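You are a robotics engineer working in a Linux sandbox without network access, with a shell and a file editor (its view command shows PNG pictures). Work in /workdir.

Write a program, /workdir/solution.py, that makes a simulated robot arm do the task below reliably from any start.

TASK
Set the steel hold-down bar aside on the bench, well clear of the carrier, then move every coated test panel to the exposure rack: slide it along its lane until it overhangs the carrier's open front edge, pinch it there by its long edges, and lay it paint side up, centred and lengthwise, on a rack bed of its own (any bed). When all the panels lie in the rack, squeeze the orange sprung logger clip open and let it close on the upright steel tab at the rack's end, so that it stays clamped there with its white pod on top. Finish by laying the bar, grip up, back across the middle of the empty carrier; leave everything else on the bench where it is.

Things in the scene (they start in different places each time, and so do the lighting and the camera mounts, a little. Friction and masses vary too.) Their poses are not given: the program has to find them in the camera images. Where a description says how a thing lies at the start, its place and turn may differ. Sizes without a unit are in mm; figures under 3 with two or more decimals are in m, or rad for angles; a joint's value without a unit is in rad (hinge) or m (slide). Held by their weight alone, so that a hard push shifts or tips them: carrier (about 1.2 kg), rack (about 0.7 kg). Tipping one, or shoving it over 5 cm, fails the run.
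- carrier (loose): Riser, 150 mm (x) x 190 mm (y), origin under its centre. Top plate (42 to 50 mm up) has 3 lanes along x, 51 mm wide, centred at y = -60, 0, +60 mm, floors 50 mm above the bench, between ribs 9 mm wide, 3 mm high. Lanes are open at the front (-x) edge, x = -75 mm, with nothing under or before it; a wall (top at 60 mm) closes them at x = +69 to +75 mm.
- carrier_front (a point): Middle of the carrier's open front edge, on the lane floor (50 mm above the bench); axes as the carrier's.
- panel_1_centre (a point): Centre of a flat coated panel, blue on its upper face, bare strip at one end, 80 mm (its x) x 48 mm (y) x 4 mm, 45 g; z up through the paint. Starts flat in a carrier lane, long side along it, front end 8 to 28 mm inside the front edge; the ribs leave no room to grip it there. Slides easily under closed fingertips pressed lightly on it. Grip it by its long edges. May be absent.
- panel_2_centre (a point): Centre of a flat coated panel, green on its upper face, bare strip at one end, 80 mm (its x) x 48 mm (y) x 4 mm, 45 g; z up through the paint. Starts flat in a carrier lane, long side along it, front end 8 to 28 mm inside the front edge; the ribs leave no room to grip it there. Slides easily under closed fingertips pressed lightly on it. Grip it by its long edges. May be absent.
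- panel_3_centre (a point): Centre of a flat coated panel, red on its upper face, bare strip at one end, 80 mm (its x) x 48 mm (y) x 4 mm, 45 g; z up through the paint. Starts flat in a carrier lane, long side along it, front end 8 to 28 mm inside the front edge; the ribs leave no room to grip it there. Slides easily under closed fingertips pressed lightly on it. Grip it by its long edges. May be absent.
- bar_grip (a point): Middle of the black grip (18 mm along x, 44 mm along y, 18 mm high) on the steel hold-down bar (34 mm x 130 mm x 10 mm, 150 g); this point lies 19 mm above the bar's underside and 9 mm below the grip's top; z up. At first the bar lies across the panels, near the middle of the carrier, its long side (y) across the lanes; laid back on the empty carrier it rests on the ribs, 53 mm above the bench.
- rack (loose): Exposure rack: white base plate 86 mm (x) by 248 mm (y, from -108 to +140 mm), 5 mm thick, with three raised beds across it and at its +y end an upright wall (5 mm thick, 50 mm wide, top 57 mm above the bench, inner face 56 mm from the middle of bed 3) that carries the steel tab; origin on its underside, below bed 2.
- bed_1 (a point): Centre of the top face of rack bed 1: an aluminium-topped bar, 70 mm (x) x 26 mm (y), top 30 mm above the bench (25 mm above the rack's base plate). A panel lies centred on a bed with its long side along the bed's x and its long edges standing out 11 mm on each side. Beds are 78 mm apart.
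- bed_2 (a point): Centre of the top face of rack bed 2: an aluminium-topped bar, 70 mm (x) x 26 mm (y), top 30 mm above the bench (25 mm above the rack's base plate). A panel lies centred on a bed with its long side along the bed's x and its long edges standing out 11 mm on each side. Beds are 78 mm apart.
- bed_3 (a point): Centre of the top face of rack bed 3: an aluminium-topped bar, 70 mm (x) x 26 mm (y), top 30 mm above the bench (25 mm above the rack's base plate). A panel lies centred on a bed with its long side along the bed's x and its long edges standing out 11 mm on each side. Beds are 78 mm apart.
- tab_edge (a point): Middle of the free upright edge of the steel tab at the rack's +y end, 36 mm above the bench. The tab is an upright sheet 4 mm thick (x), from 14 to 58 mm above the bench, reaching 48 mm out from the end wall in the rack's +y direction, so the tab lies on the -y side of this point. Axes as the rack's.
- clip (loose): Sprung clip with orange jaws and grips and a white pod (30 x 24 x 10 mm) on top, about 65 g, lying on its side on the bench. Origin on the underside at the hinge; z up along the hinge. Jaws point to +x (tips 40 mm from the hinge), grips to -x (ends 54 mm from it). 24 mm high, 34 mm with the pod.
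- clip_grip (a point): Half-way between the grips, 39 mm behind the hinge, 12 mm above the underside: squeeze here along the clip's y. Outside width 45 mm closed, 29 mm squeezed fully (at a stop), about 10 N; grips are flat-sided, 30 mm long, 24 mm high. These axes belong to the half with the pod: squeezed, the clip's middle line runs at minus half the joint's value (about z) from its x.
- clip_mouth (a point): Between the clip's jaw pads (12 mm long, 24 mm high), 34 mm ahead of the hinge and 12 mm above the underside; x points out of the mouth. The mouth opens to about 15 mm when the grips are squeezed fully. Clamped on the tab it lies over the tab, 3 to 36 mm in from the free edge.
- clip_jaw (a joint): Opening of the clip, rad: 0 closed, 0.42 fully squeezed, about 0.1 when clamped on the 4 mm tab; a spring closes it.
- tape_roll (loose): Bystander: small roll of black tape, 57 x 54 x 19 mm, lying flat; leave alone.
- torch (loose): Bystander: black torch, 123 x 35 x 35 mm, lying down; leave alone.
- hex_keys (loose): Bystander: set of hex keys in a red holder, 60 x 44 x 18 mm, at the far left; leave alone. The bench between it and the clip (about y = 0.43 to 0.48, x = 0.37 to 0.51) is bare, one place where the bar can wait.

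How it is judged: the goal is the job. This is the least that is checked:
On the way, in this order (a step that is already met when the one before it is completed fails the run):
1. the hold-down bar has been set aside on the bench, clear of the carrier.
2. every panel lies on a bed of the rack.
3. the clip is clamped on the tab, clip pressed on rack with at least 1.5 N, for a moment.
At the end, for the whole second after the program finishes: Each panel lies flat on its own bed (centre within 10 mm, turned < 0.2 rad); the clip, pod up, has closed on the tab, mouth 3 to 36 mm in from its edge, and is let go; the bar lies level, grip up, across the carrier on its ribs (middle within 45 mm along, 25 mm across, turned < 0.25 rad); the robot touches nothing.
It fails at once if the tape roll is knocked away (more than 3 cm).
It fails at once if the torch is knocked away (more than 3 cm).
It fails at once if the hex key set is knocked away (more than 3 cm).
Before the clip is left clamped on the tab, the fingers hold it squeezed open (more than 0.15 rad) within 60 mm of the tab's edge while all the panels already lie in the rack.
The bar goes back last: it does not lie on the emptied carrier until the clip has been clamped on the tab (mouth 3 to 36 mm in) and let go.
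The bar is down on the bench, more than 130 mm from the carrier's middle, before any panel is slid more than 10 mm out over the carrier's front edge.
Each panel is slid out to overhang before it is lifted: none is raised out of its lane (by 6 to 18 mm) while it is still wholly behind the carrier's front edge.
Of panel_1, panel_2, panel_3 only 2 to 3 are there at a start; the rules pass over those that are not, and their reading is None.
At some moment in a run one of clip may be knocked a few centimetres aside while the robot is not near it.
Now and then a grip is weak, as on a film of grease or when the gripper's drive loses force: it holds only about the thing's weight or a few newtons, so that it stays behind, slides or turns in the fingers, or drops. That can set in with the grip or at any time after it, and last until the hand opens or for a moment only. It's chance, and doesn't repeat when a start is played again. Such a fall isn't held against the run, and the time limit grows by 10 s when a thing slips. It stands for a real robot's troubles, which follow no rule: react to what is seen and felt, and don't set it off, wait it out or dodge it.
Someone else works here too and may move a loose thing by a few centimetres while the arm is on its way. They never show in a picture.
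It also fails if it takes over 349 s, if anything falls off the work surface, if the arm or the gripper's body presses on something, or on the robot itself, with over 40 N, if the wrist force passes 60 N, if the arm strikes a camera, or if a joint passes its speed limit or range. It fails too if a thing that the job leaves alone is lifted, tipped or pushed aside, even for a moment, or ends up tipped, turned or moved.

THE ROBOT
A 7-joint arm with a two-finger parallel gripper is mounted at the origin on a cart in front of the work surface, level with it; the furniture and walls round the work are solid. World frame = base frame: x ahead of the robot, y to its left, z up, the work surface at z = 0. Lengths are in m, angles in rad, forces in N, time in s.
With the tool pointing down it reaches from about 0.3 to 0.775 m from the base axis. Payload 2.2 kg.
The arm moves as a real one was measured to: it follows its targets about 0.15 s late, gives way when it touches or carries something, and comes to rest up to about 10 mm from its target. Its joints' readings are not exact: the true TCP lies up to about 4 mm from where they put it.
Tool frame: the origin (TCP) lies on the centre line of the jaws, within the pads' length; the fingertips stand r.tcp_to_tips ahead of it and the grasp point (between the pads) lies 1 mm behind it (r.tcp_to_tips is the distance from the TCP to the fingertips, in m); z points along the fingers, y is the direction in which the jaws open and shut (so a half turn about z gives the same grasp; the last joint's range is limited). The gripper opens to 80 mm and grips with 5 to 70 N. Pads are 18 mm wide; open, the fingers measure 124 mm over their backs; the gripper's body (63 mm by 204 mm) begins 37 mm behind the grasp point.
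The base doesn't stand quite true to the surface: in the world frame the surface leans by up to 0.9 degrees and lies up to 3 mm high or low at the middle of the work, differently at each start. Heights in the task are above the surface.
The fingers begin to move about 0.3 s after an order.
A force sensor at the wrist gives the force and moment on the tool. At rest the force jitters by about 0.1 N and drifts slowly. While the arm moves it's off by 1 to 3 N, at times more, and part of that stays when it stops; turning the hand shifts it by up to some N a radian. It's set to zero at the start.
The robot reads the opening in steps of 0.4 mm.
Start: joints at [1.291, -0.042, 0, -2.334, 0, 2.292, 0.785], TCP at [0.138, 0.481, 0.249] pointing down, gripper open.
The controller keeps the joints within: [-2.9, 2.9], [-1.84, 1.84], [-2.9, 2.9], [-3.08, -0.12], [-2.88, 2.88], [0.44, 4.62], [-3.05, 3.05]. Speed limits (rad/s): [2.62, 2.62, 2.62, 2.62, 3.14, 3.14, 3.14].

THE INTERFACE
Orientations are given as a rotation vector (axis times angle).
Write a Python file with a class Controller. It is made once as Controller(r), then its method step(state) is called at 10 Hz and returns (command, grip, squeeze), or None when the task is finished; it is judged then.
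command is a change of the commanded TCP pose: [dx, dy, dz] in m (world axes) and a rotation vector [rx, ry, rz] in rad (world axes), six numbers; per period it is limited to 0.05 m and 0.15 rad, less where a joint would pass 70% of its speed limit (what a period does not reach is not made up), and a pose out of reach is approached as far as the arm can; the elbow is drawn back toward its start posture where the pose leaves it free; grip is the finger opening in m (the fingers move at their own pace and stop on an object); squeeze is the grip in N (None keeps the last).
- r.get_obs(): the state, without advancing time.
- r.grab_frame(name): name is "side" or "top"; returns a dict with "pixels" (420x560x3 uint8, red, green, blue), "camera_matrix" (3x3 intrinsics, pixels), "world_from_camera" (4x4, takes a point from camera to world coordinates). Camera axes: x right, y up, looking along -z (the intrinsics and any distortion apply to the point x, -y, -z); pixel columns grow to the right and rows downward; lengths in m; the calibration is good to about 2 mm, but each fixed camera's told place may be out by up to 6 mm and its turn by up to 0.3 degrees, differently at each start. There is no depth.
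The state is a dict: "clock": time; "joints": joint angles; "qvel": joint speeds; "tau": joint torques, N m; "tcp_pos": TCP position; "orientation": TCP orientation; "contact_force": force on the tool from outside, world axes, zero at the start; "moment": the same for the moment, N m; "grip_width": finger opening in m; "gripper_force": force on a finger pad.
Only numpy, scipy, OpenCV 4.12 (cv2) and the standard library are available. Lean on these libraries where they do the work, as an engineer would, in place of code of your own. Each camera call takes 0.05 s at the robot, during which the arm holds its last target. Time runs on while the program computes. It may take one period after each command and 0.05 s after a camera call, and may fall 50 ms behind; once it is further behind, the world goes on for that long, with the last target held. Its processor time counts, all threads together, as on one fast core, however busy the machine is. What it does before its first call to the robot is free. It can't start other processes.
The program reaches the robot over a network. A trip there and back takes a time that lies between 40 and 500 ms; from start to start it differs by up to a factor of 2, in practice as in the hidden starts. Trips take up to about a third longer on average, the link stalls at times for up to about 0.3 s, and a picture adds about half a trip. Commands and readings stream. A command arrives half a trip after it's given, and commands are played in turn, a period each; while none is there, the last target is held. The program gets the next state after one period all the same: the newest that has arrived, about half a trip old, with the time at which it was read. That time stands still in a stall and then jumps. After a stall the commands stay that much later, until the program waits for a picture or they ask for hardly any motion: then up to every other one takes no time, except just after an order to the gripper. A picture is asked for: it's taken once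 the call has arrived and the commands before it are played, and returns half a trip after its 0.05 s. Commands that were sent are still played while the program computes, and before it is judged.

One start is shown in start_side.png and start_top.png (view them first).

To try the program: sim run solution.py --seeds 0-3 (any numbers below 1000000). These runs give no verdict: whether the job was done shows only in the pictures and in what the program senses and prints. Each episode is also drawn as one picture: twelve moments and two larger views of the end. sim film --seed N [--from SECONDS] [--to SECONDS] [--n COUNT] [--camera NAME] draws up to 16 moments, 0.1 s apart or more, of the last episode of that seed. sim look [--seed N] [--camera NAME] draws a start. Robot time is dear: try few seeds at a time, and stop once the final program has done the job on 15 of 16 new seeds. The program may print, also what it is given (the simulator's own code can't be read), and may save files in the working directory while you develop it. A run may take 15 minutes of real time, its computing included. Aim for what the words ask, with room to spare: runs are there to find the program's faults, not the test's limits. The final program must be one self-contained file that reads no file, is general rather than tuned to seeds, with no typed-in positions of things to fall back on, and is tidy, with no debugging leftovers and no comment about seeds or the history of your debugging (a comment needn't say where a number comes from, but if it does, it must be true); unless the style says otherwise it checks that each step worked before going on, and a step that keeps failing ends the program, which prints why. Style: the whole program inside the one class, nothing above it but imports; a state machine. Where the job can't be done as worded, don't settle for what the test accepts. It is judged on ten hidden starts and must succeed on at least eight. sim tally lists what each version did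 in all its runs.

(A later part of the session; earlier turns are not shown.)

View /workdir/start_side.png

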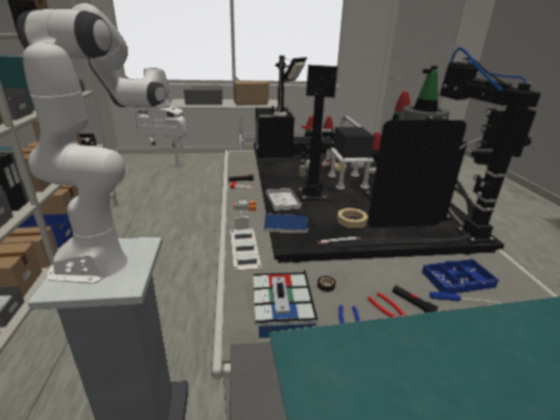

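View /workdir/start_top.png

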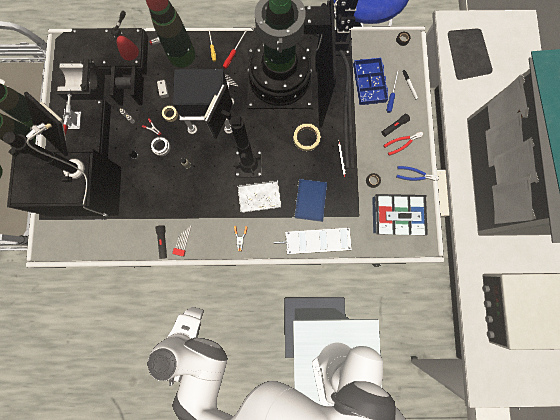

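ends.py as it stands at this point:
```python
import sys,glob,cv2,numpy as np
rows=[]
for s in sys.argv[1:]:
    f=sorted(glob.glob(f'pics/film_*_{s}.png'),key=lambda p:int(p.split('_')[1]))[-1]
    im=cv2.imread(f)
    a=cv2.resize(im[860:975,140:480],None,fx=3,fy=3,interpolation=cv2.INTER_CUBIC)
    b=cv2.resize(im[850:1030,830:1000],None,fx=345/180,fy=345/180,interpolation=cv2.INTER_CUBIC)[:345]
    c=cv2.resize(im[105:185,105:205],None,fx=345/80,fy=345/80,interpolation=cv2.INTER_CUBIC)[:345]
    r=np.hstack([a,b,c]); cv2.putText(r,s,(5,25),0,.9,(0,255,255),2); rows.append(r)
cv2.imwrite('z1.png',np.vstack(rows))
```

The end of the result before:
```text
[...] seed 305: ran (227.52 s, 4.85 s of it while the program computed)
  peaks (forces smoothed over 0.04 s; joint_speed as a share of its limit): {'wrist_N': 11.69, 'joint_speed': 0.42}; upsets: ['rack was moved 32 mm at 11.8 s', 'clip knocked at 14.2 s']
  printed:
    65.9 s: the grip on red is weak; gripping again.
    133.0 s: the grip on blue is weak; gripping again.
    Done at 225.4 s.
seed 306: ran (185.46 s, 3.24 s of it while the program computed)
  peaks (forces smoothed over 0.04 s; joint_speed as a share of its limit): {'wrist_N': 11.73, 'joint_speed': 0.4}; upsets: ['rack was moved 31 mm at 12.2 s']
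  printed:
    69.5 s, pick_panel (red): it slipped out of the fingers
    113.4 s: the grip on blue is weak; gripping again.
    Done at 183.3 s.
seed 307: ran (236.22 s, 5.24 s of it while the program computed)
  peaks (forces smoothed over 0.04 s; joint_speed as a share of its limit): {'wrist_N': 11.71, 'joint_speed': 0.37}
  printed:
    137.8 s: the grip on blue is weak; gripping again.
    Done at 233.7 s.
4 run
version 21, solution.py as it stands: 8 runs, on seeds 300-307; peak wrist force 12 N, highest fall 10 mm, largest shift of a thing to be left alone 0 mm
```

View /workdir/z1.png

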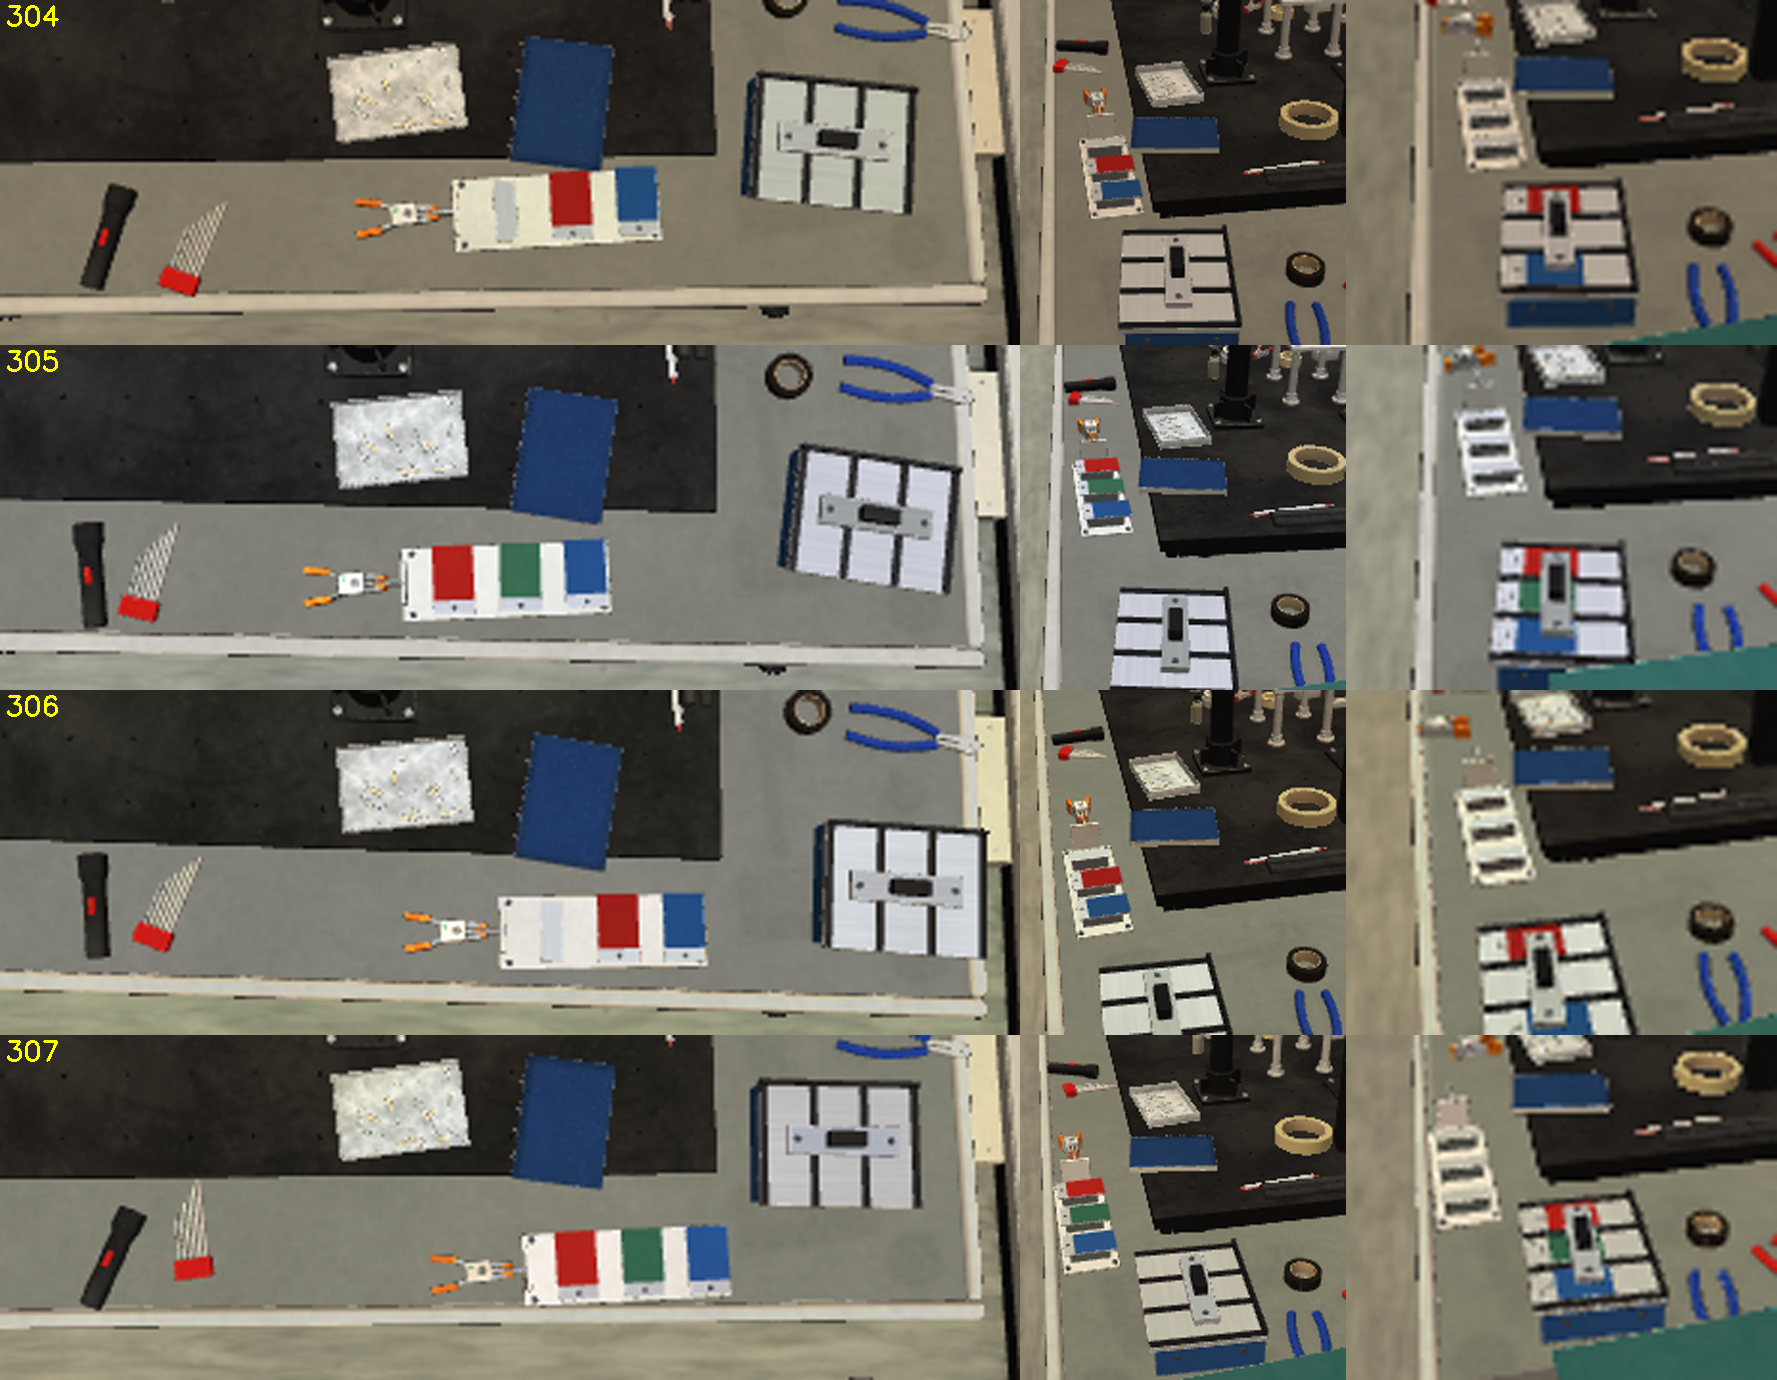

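```bash
cd /workdir && f=$(sim film --seed 306 --from 66 --to 88 --n 12 --camera side | sed 's/picture: //'); python3 -c "
import cv2,numpy as np
im=cv2.imread('$f'); T=[cv2.resize(im[r*225+120:r*225+200,c*300+110:c*300+200],None,fx=4,fy=4,interpolation=cv2.INTER_CUBIC) for r in range(3) for c in range(4)]
cv2.imwrite('z2.png',np.vstack([np.hstack(T[k:k+4]) for k in (0,4,8)]))"; sim run solution.py --seeds 308-311 | tee -a final3.txt | grep -v drawn; sim tally | tail -1; python3 ends.py 308 309 310 311
```

View /workdir/z2.png

View /workdir/z1.png

```text
seed 308: ran (190.38 s, 3.85 s of it while the program computed)
  peaks (forces smoothed over 0.04 s; joint_speed as a share of its limit): {'wrist_N': 11.12, 'joint_speed': 0.39}; upsets: ['rack was moved 21 mm at 12.6 s', 'clip knocked at 13.1 s']
  printed:
    28.3 s: the grip on bar is weak; gripping again.
    70.1 s: the grip on red is weak; gripping again.
    Done at 188.2 s.
seed 309: ran (208.28 s, 4.36 s of it while the program computed)
  peaks (forces smoothed over 0.04 s; joint_speed as a share of its limit): {'wrist_N': 11.77, 'joint_speed': 0.39}; upsets: ['clip knocked at 15.9 s']
  printed:
    Done at 206.1 s.
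seed 310: ran (174.56 s, 4.06 s of it while the program computed)
  peaks (forces smoothed over 0.04 s; joint_speed as a share of its limit): {'wrist_N': 12.46, 'joint_speed': 0.39}
  printed:
    Done at 172.1 s.
seed 311: ran (177.17 s, 3.86 s of it while the program computed)
  peaks (forces smoothed over 0.04 s; joint_speed as a share of its limit): {'wrist_N': 10.9, 'joint_speed': 0.39}; upsets: ['clip knocked at 44.3 s']
  printed:
    Done at 174.9 s.
4 run
version 21, solution.py as it stands: 12 runs, on seeds 300-311; peak wrist force 12 N, highest fall 10 mm, largest shift of a thing to be left alone 0 mm
```

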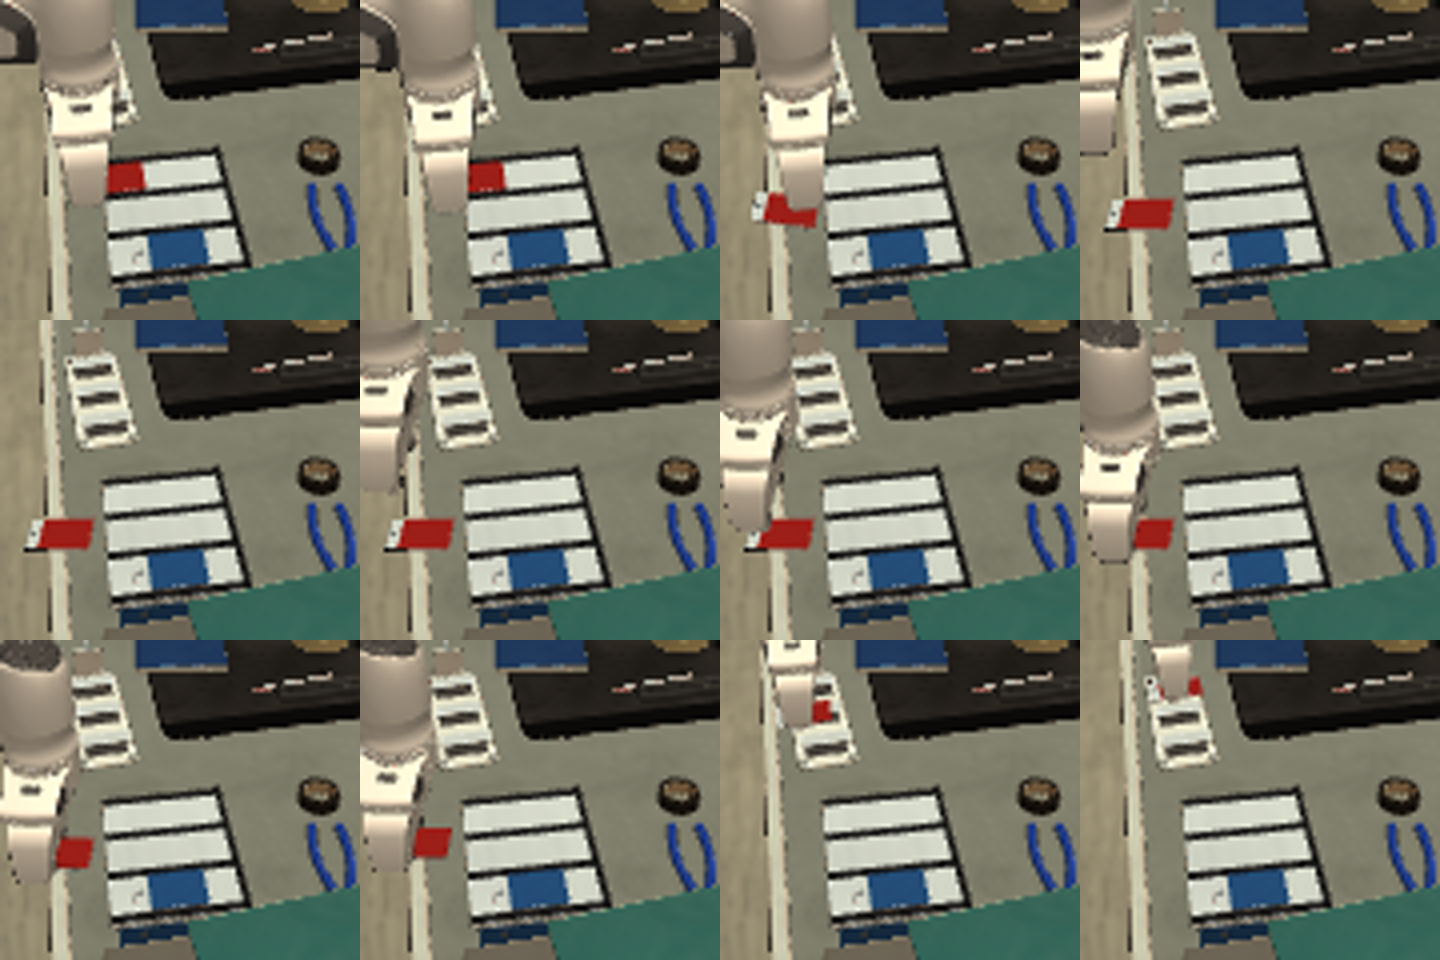

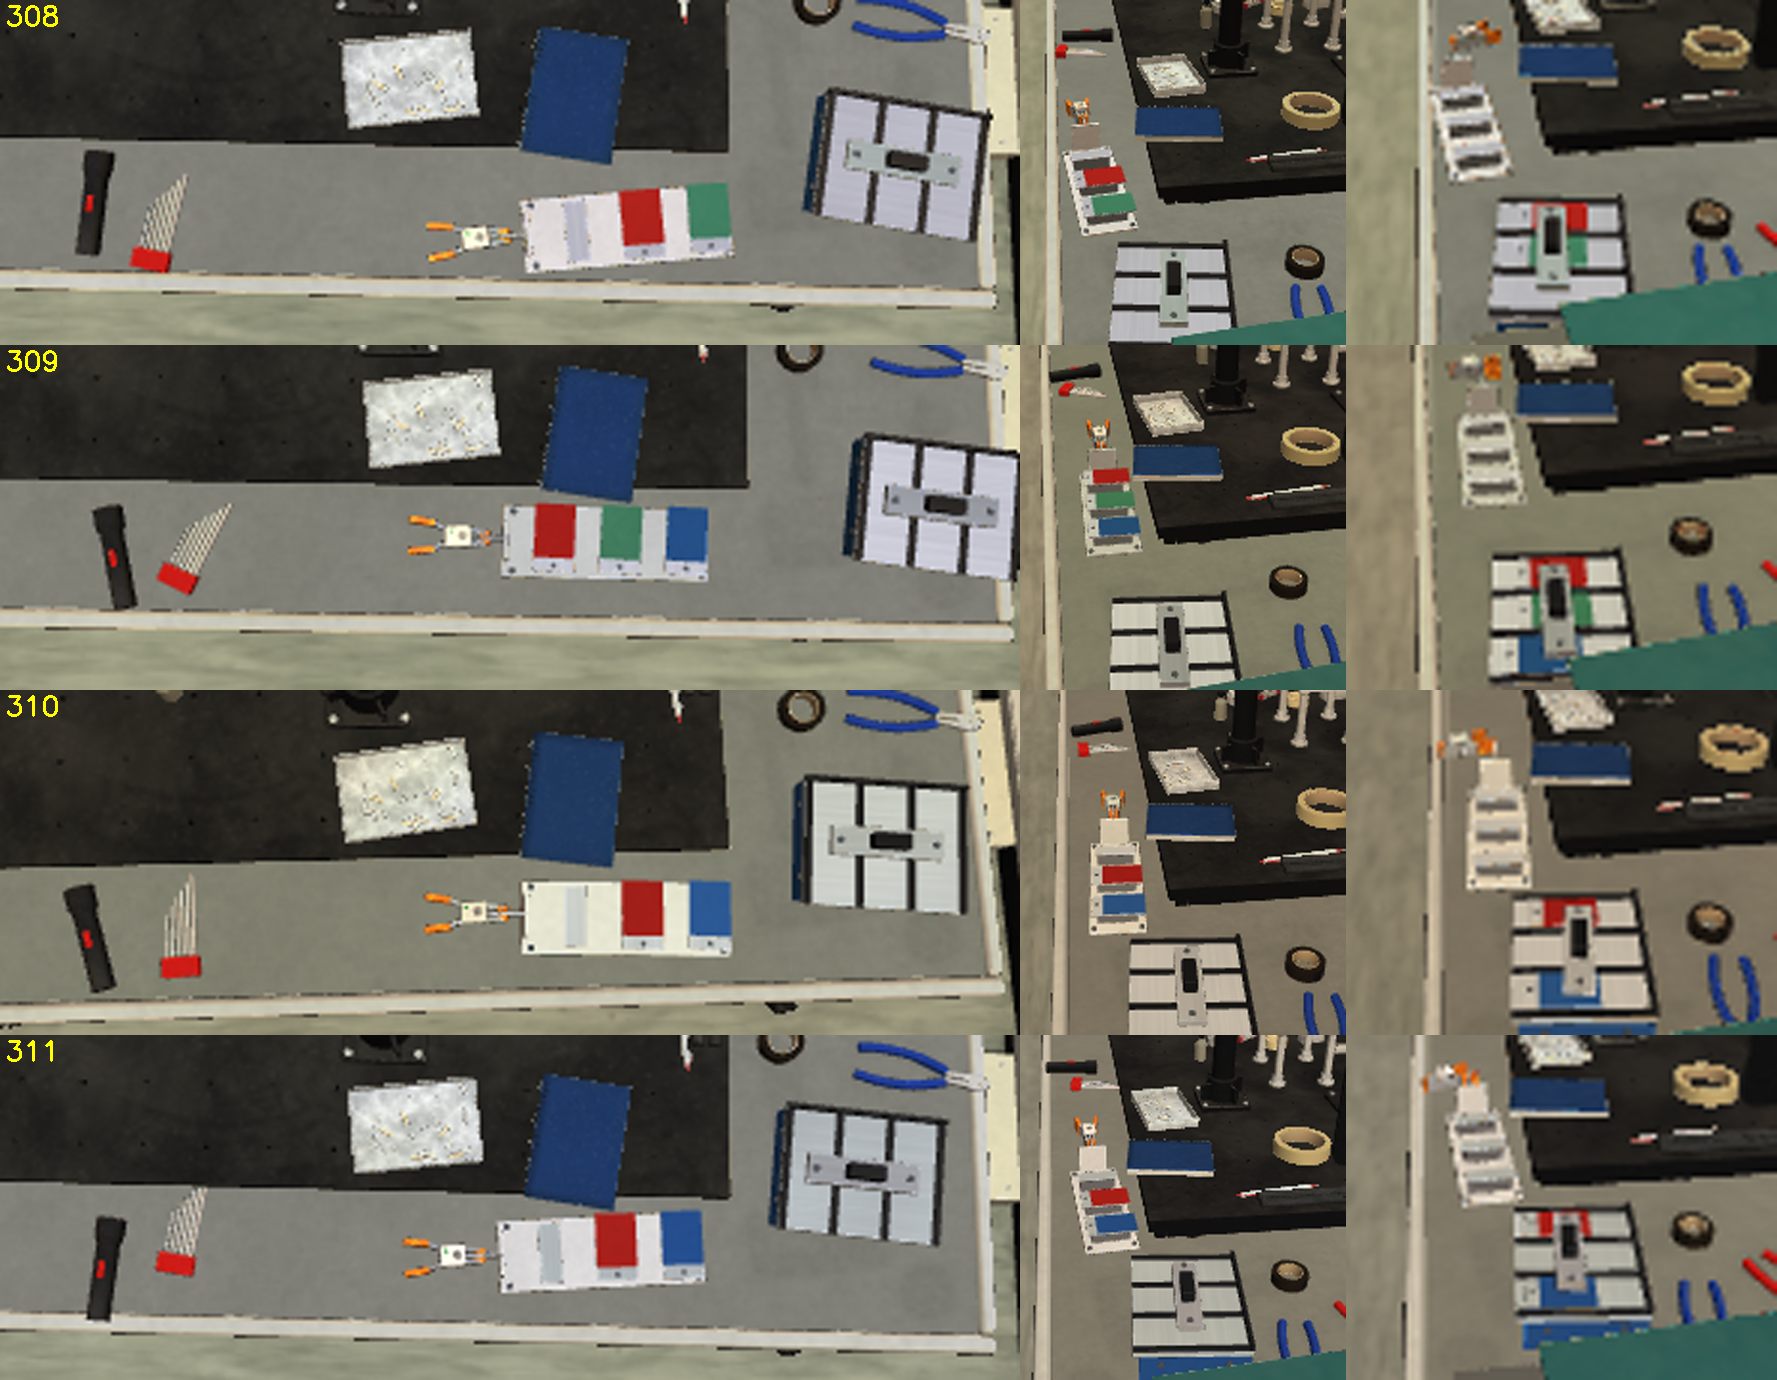

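```bash
cd /workdir && for cam in side top; do f=$(sim film --seed 306 --from 67.2 --to 70.2 --n 16 --camera $cam | sed 's/picture: //'); cp $f /tmp/$cam.png; done; python3 -c "
import cv2,numpy as np
im=cv2.imread('/tmp/side.png'); T=[cv2.resize(im[r*225+135:r*225+190,c*300+112:c*300+175],None,fx=6,fy=6,interpolation=cv2.INTER_CUBIC) for r in range(4) for c in range(4)]
cv2.imwrite('z2.png',np.vstack([np.hstack(T[k:k+4]) for k in (0,4,8,12)]))"
```

View /workdir/z2.png

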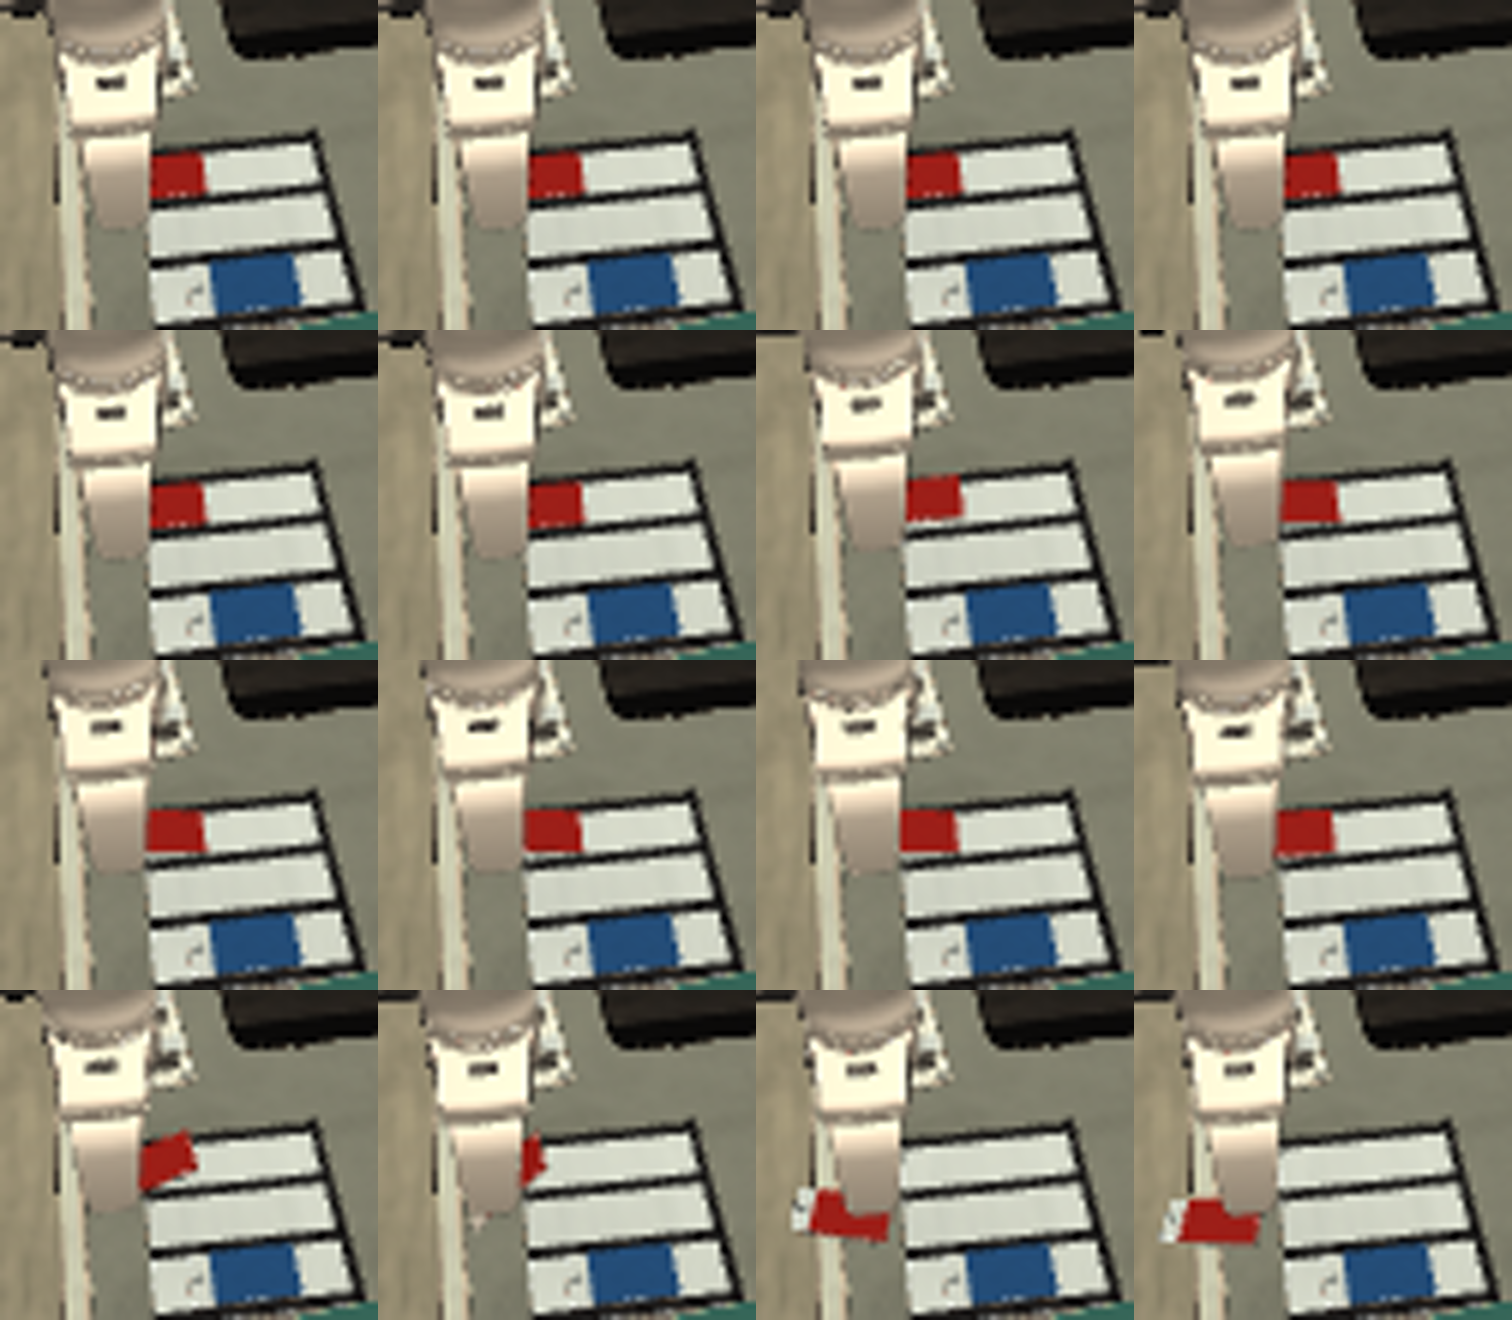

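```bash
cd /workdir && cp data/old12.pkl data/r9012.pkl; cat > t9.py <<'E'
import pickle,numpy as np,sys
np.set_printoptions(precision=1,suppress=True,linewidth=220)
for s in sys.argv[1:]:
    L=pickle.load(open(f'data/r{s}.pkl','rb'))['L']
    P=np.array([l[1]['tcp_pos'] for l in L]); G=np.array([l[2][:3] for l in L]); T=np.array([l[3][:3] for l in L]); W=np.array([l[1]['grip_width'] for l in L]); F=np.array([l[1]['gripper_force'] for l in L])
    for i in range(1,len(L)-40):
        if L[i][0] in('pick_panel','pick_bar','pick_clip','lift_clip_by_pod') and L[i-1][4]==0 and L[i][4]>0 and W[i]>.01:
            j=max(0,i-45); up=(P[j:i,2]-P[i,2])[np.where(F[j:i]>3)[0]]; u=G[i,:2]/np.linalg.norm(G[i,:2])
            print(s,L[i][0],'t %.0f'%L[i][1]['clock'],'lifted %.0f'%(1e3*up.max() if len(up) else 0),'radial',((P[i-24:i+1:2,:2]-G[i,:2])@u*1e3))
    # descents after a rise
    for i in range(5,len(L)-20):
        if L[i][0]=='pick_bar' and G[i+1,2]<G[i,2]-2e-4 and abs(G[i,2]-G[i-1,2])<1e-4 and G[i,2]<.115 and G[i,2]-G[i-25:i,2].min()>.012 and P[i,2]-P[i-25:i,2].min()>.008:
            u=G[i,:2]/np.linalg.norm(G[i,:2]); print('   down',s,'dz',((P[i:i+16:2,2]-P[i,2])*1e3),'rad',((P[i:i+16:2,:2]-G[i:i+16:2,:2])@u*1e3),'trim',(T[i:i+16:4,:2]@u*1e3))
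E
python3 t9.py 1 2 3 4 5 6 7 8 9 10 11 9012 12 14 15 110 203
```

```text
   down 1 dz [ 0.   0.8  0.7 -1.2 -3.8 -3.8 -4.  -5.5] rad [ 1.6  0.7  0.3 -2.1 -5.4 -5.5 -5.6 -6.2] trim [-4.5 -4.6 -1.1  1.9]
2 pick_panel t 61 lifted -0 radial [-0.3 -0.7 -0.9 -0.4 -0.1 -0.2  0.3  0.7  0.6  0.6  0.6  0.6  0.6]
2 pick_panel t 95 lifted -0 radial [-0.4 -0.  -0.1  0.1  0.7  0.7  0.5  0.4  0.4  0.4  0.5  0.5  0.5]
   down 2 dz [ 0.   0.2  0.1 -1.2 -3.5 -3.5 -5.2 -6.6] rad [ 1.1 -0.3 -0.4 -2.4 -5.7 -5.7 -6.5 -6.7] trim [-4.8 -4.6 -0.8  2.4]
   down 3 dz [ 0.   0.2  0.1 -2.1 -2.8 -2.8 -3.6 -5.5] rad [ 1.2 -0.1 -0.4 -3.9 -5.  -5.  -5.4 -6. ] trim [-4.2 -4.2 -0.4  2.5]
   down 4 dz [ 0.   0.7  0.5 -1.7 -4.3 -4.3 -4.4 -5.7] rad [ 1.6  0.9  0.7 -2.1 -5.5 -5.6 -5.6 -6.1] trim [-4.7 -4.9 -1.1  1.8]
   down 5 dz [ 0.   0.7  0.7 -2.5 -3.  -3.  -3.3 -4.5] rad [ 2.7  1.3  0.2 -4.3 -4.9 -4.9 -5.  -5.5] trim [-4.2 -4.4 -0.4  2.4]
   down 6 dz [ 0.  -0.1  0.  -3.1 -4.3 -4.3 -4.7 -6.3] rad [ 0.9 -0.3 -0.5 -4.6 -6.1 -6.1 -6.3 -6.8] trim [-5.4 -5.1 -0.5  2.9]
   down 7 dz [ 0.   0.4  0.5 -1.1 -4.  -4.  -4.2 -5.7] rad [ 1.9  0.1 -0.5 -2.5 -6.  -6.  -6.1 -6.7] trim [-5.3 -5.2 -1.3  1.8]
   down 8 dz [ 0.   0.6  0.5 -1.7 -4.  -4.  -4.2 -5.6] rad [ 1.6  0.7  0.4 -2.4 -5.4 -5.4 -5.5 -6.1] trim [-4.6 -4.7 -1.   1.9]
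9 pick_bar t 142 lifted 0 radial [ 0.3 -0.8 -1.1 -0.4  0.  -0.1  0.   0.7  0.8  0.8  0.9  0.9  0.9]
   down 9 dz [ 0.   0.9  0.9 -1.1 -3.1 -3.1 -3.4 -5.2] rad [ 2.1  1.   0.4 -2.5 -5.2 -5.2 -5.3 -6.1] trim [-4.3 -4.4 -0.8  2. ]
10 pick_bar t 148 lifted 10 radial [ 7.7  8.7  7.6  5.1  0.3 -2.1 -3.1 -3.2 -3.2 -3.7 -3.6 -3.  -1.9]
   down 10 dz [ 0.   0.9  0.9 -2.8 -3.4 -3.4 -3.7 -4.9] rad [ 3.   1.4  0.3 -4.4 -5.  -5.  -5.2 -5.6] trim [-4.2 -4.5 -0.4  2.5]
   down 10 dz [ 0.   2.1  2.3  1.1 -2.6 -4.4 -5.6 -5.8] rad [ 7.7  8.7  7.6  5.1  0.3 -2.1 -3.1 -3.2] trim [ 2.2 -2.2 -2.6 -0.9]
   down 11 dz [ 0.   0.8  0.7 -1.3 -3.5 -3.5 -3.9 -5.5] rad [ 1.9  0.5 -0.  -2.8 -5.8 -5.8 -5.9 -6.6] trim [-4.7 -4.7 -0.8  2.2]
9012 lift_clip_by_pod t 117 lifted -0 radial [ 0.2 -0.6 -1.2 -1.4 -1.7 -1.7 -0.2  0.6  0.4  0.7  0.8  0.9  1. ]
   down 9012 dz [ 0.   0.9  1.2 -2.  -3.7 -3.7 -3.7 -4.3] rad [ 3.3  1.9  0.9 -2.9 -4.9 -4.9 -4.9 -5.1] trim [-4.3 -4.7 -1.   1.6]
   down 12 dz [ 0.   0.9  1.1 -2.1 -3.8 -3.8 -3.8 -4.3] rad [ 3.3  1.9  1.  -2.8 -4.8 -4.8 -4.8 -5. ] trim [-4.2 -4.7 -1.   1.5]
14 pick_bar t 211 lifted 0 radial [ 0.7 -0.6 -1.2 -0.5  0.1 -0.1  0.   0.7  0.8  0.9  0.9  0.9  0.9]
   down 14 dz [ 0.   0.5  0.3 -1.8 -3.1 -3.2 -3.5 -5.5] rad [ 1.8  0.9  0.2 -2.9 -5.  -5.  -5.1 -6. ] trim [-4.1 -4.2 -0.7  2.1]
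   down 15 dz [ 0.   0.6  0.4 -2.5 -3.1 -3.1 -3.5 -5. ] rad [ 2.   0.5 -0.2 -4.2 -5.1 -5.1 -5.2 -5.8] trim [-4.3 -4.4 -0.5  2.4]
   down 110 dz [ 0.   1.2  1.5 -1.3 -3.2 -3.2 -3.3 -4.4] rad [ 2.9  0.8 -0.1 -3.4 -5.6 -5.6 -5.7 -6.1] trim [-4.6 -4.9 -0.8  2.2]
203 pick_panel t 98 lifted 0 radial [ 0.1 -0.3 -0.7 -0.6 -0.3 -0.1  0.3  0.7  0.7  0.8  0.7  0.8  0.8]
   down 203 dz [ 0.   0.6  0.7  0.7 -1.6 -3.1 -4.7 -7.2] rad [-1.  -1.9 -2.2 -2.5 -3.5 -4.1 -4.7 -4.9] trim [-3.5 -2.1 -0.   2.8]
```

```bash
cd /workdir && sim run solution.py --seeds 312-315 | tee -a final3.txt | grep -v drawn; sim tally; python3 ends.py 312 313 314 315; md5sum solution.py; grep -n -i "seed\|debug\|open(\|pickle\|TODO" solution.py; grep -n "^[^ ]" solution.py; echo; grep -c "clip knocked" final3.txt; grep -c "rack was moved" final3.txt; grep -c "is weak" final3.txt
```

View /workdir/z1.png

```text
seed 312: ran (198.64 s, 4.73 s of it while the program computed)
  peaks (forces smoothed over 0.04 s; joint_speed as a share of its limit): {'wrist_N': 11.04, 'joint_speed': 0.39}; upsets: ['clip knocked at 13.0 s', 'rack was moved 31 mm at 13.3 s']
  printed:
    66.5 s: the grip on red is weak; gripping again.
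    Done at 196.4 s.
seed 313: ran (164.22 s, 4.14 s of it while the program computed)
  peaks (forces smoothed over 0.04 s; joint_speed as a share of its limit): {'wrist_N': 11.67, 'joint_speed': 0.4}; upsets: ['rack was moved 16 mm at 12.8 s', 'clip knocked at 25.9 s']
  printed:
    Done at 162.0 s.
seed 314: ran (178.46 s, 3.27 s of it while the program computed)
  peaks (forces smoothed over 0.04 s; joint_speed as a share of its limit): {'wrist_N': 11.88, 'joint_speed': 0.39}; upsets: ['rack was moved 18 mm at 13.4 s', 'clip knocked at 29.6 s']
  printed:
    Done at 176.2 s.
seed 315: ran (190.49 s, 3.98 s of it while the program computed)
  peaks (forces smoothed over 0.04 s; joint_speed as a share of its limit): {'wrist_N': 11.74, 'joint_speed': 0.4}; upsets: ['clip knocked at 12.9 s']
  printed:
    97.7 s: the grip on green is weak; gripping again.
    167.6 s: the grip on bar is weak; gripping again.
    Done at 188.3 s.
4 run
versions 1-9: 30 runs
version 10, dev_drop.py: 4 runs, on seeds 5-8; peak wrist force 14 N, highest fall 48 mm, largest shift of a thing to be left alone 0 mm
version 11, dev.py: 5 runs, on seeds 5,9-12; peak wrist force 12 N, highest fall 0 mm, largest shift of a thing to be left alone 0 mm
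version 12, dev_drop.py: 2 runs, on seeds 14-15; peak wrist force 12 N, highest fall 64 mm, largest shift of a thing to be left alone 0 mm
version 13, solution.py: 12 runs, on seeds 100-111; peak wrist force 13 N, highest fall 0 mm, largest shift of a thing to be left alone 0 mm
version 14, dev.py: 1 runs, on seeds 110; peak wrist force 11 N, highest fall 0 mm, largest shift of a thing to be left alone 0 mm
version 15, solution.py: 4 runs, on seeds 200-203; peak wrist force 13 N, highest fall 1 mm, largest shift of a thing to be left alone 6 mm
version 16, dev.py: 1 runs, on seeds 203; peak wrist force 13 N, highest fall 1 mm, largest shift of a thing to be left alone 5 mm
version 17, dev.py: 1 runs, on seeds 203; peak wrist force 14 N, highest fall 0 mm, largest shift of a thing to be left alone 13 mm
version 18, dev_drop.py: 1 runs, on seeds 12; peak wrist force 10 N, highest fall 0 mm, largest shift of a thing to be left alone 0 mm
version 19, dev.py: 1 runs, on seeds 203; peak wrist force 12 N, highest fall 0 mm, largest shift of a thing to be left alone 6 mm
version 20, dev.py: 1 runs, on seeds 203; peak wrist force 11 N, highest fall 0 mm, largest shift of a thing to be left alone 0 mm
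version 21, solution.py as it stands: 16 runs, on seeds 300-315; peak wrist force 12 N, highest fall 10 mm, largest shift of a thing to be left alone 0 mm
4482a04dbbefb1b1fa627d3b8678cd77  solution.py
1:from collections import deque, namedtuple
3:import cv2
4:import numpy as np
5:from scipy.ndimage import map_coordinates
6:from scipy.optimize import least_squares
7:from scipy.spatial.transform import Rotation
10:class Controller:

9
9
11
```

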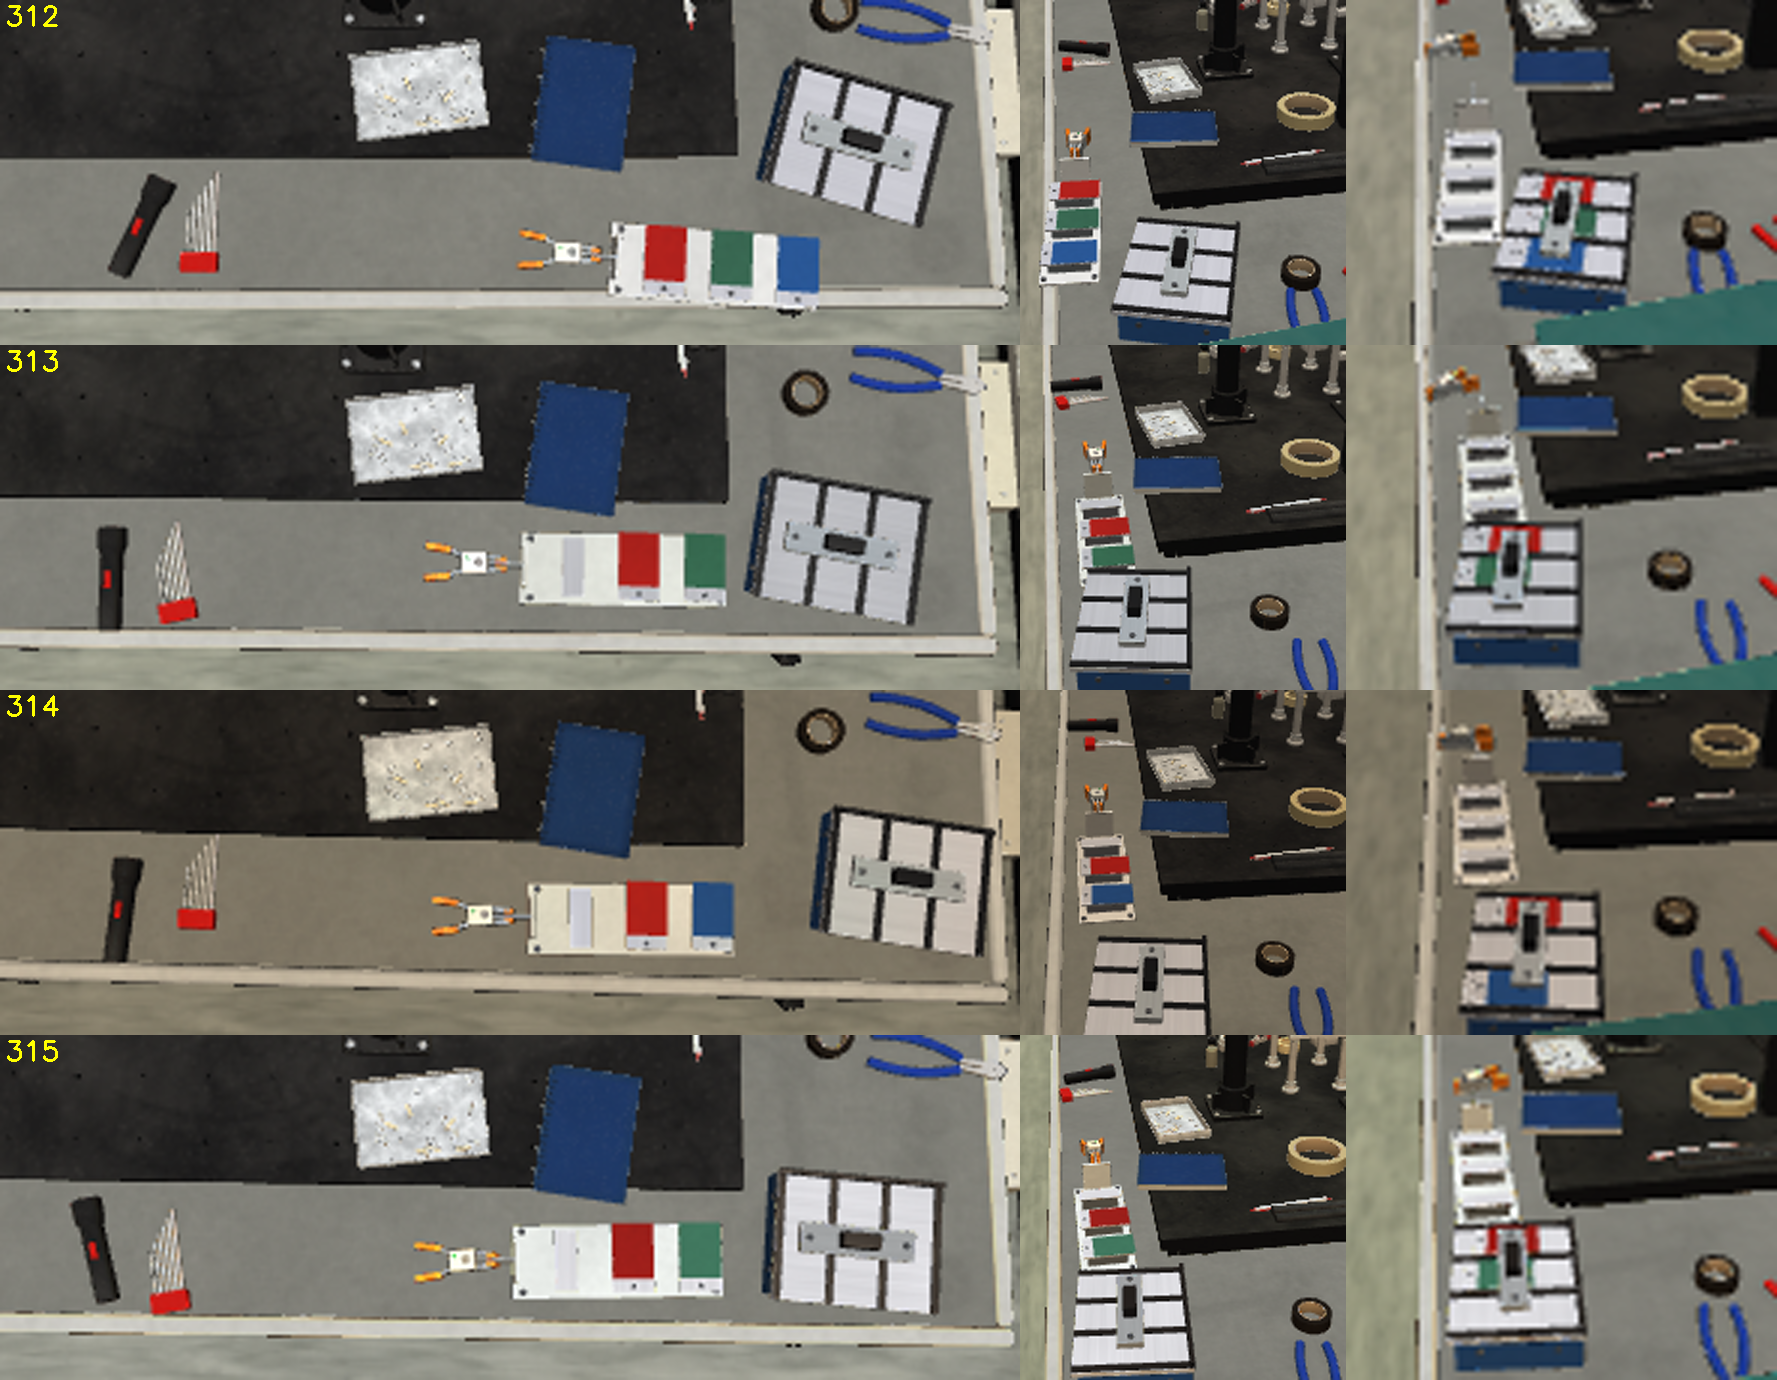

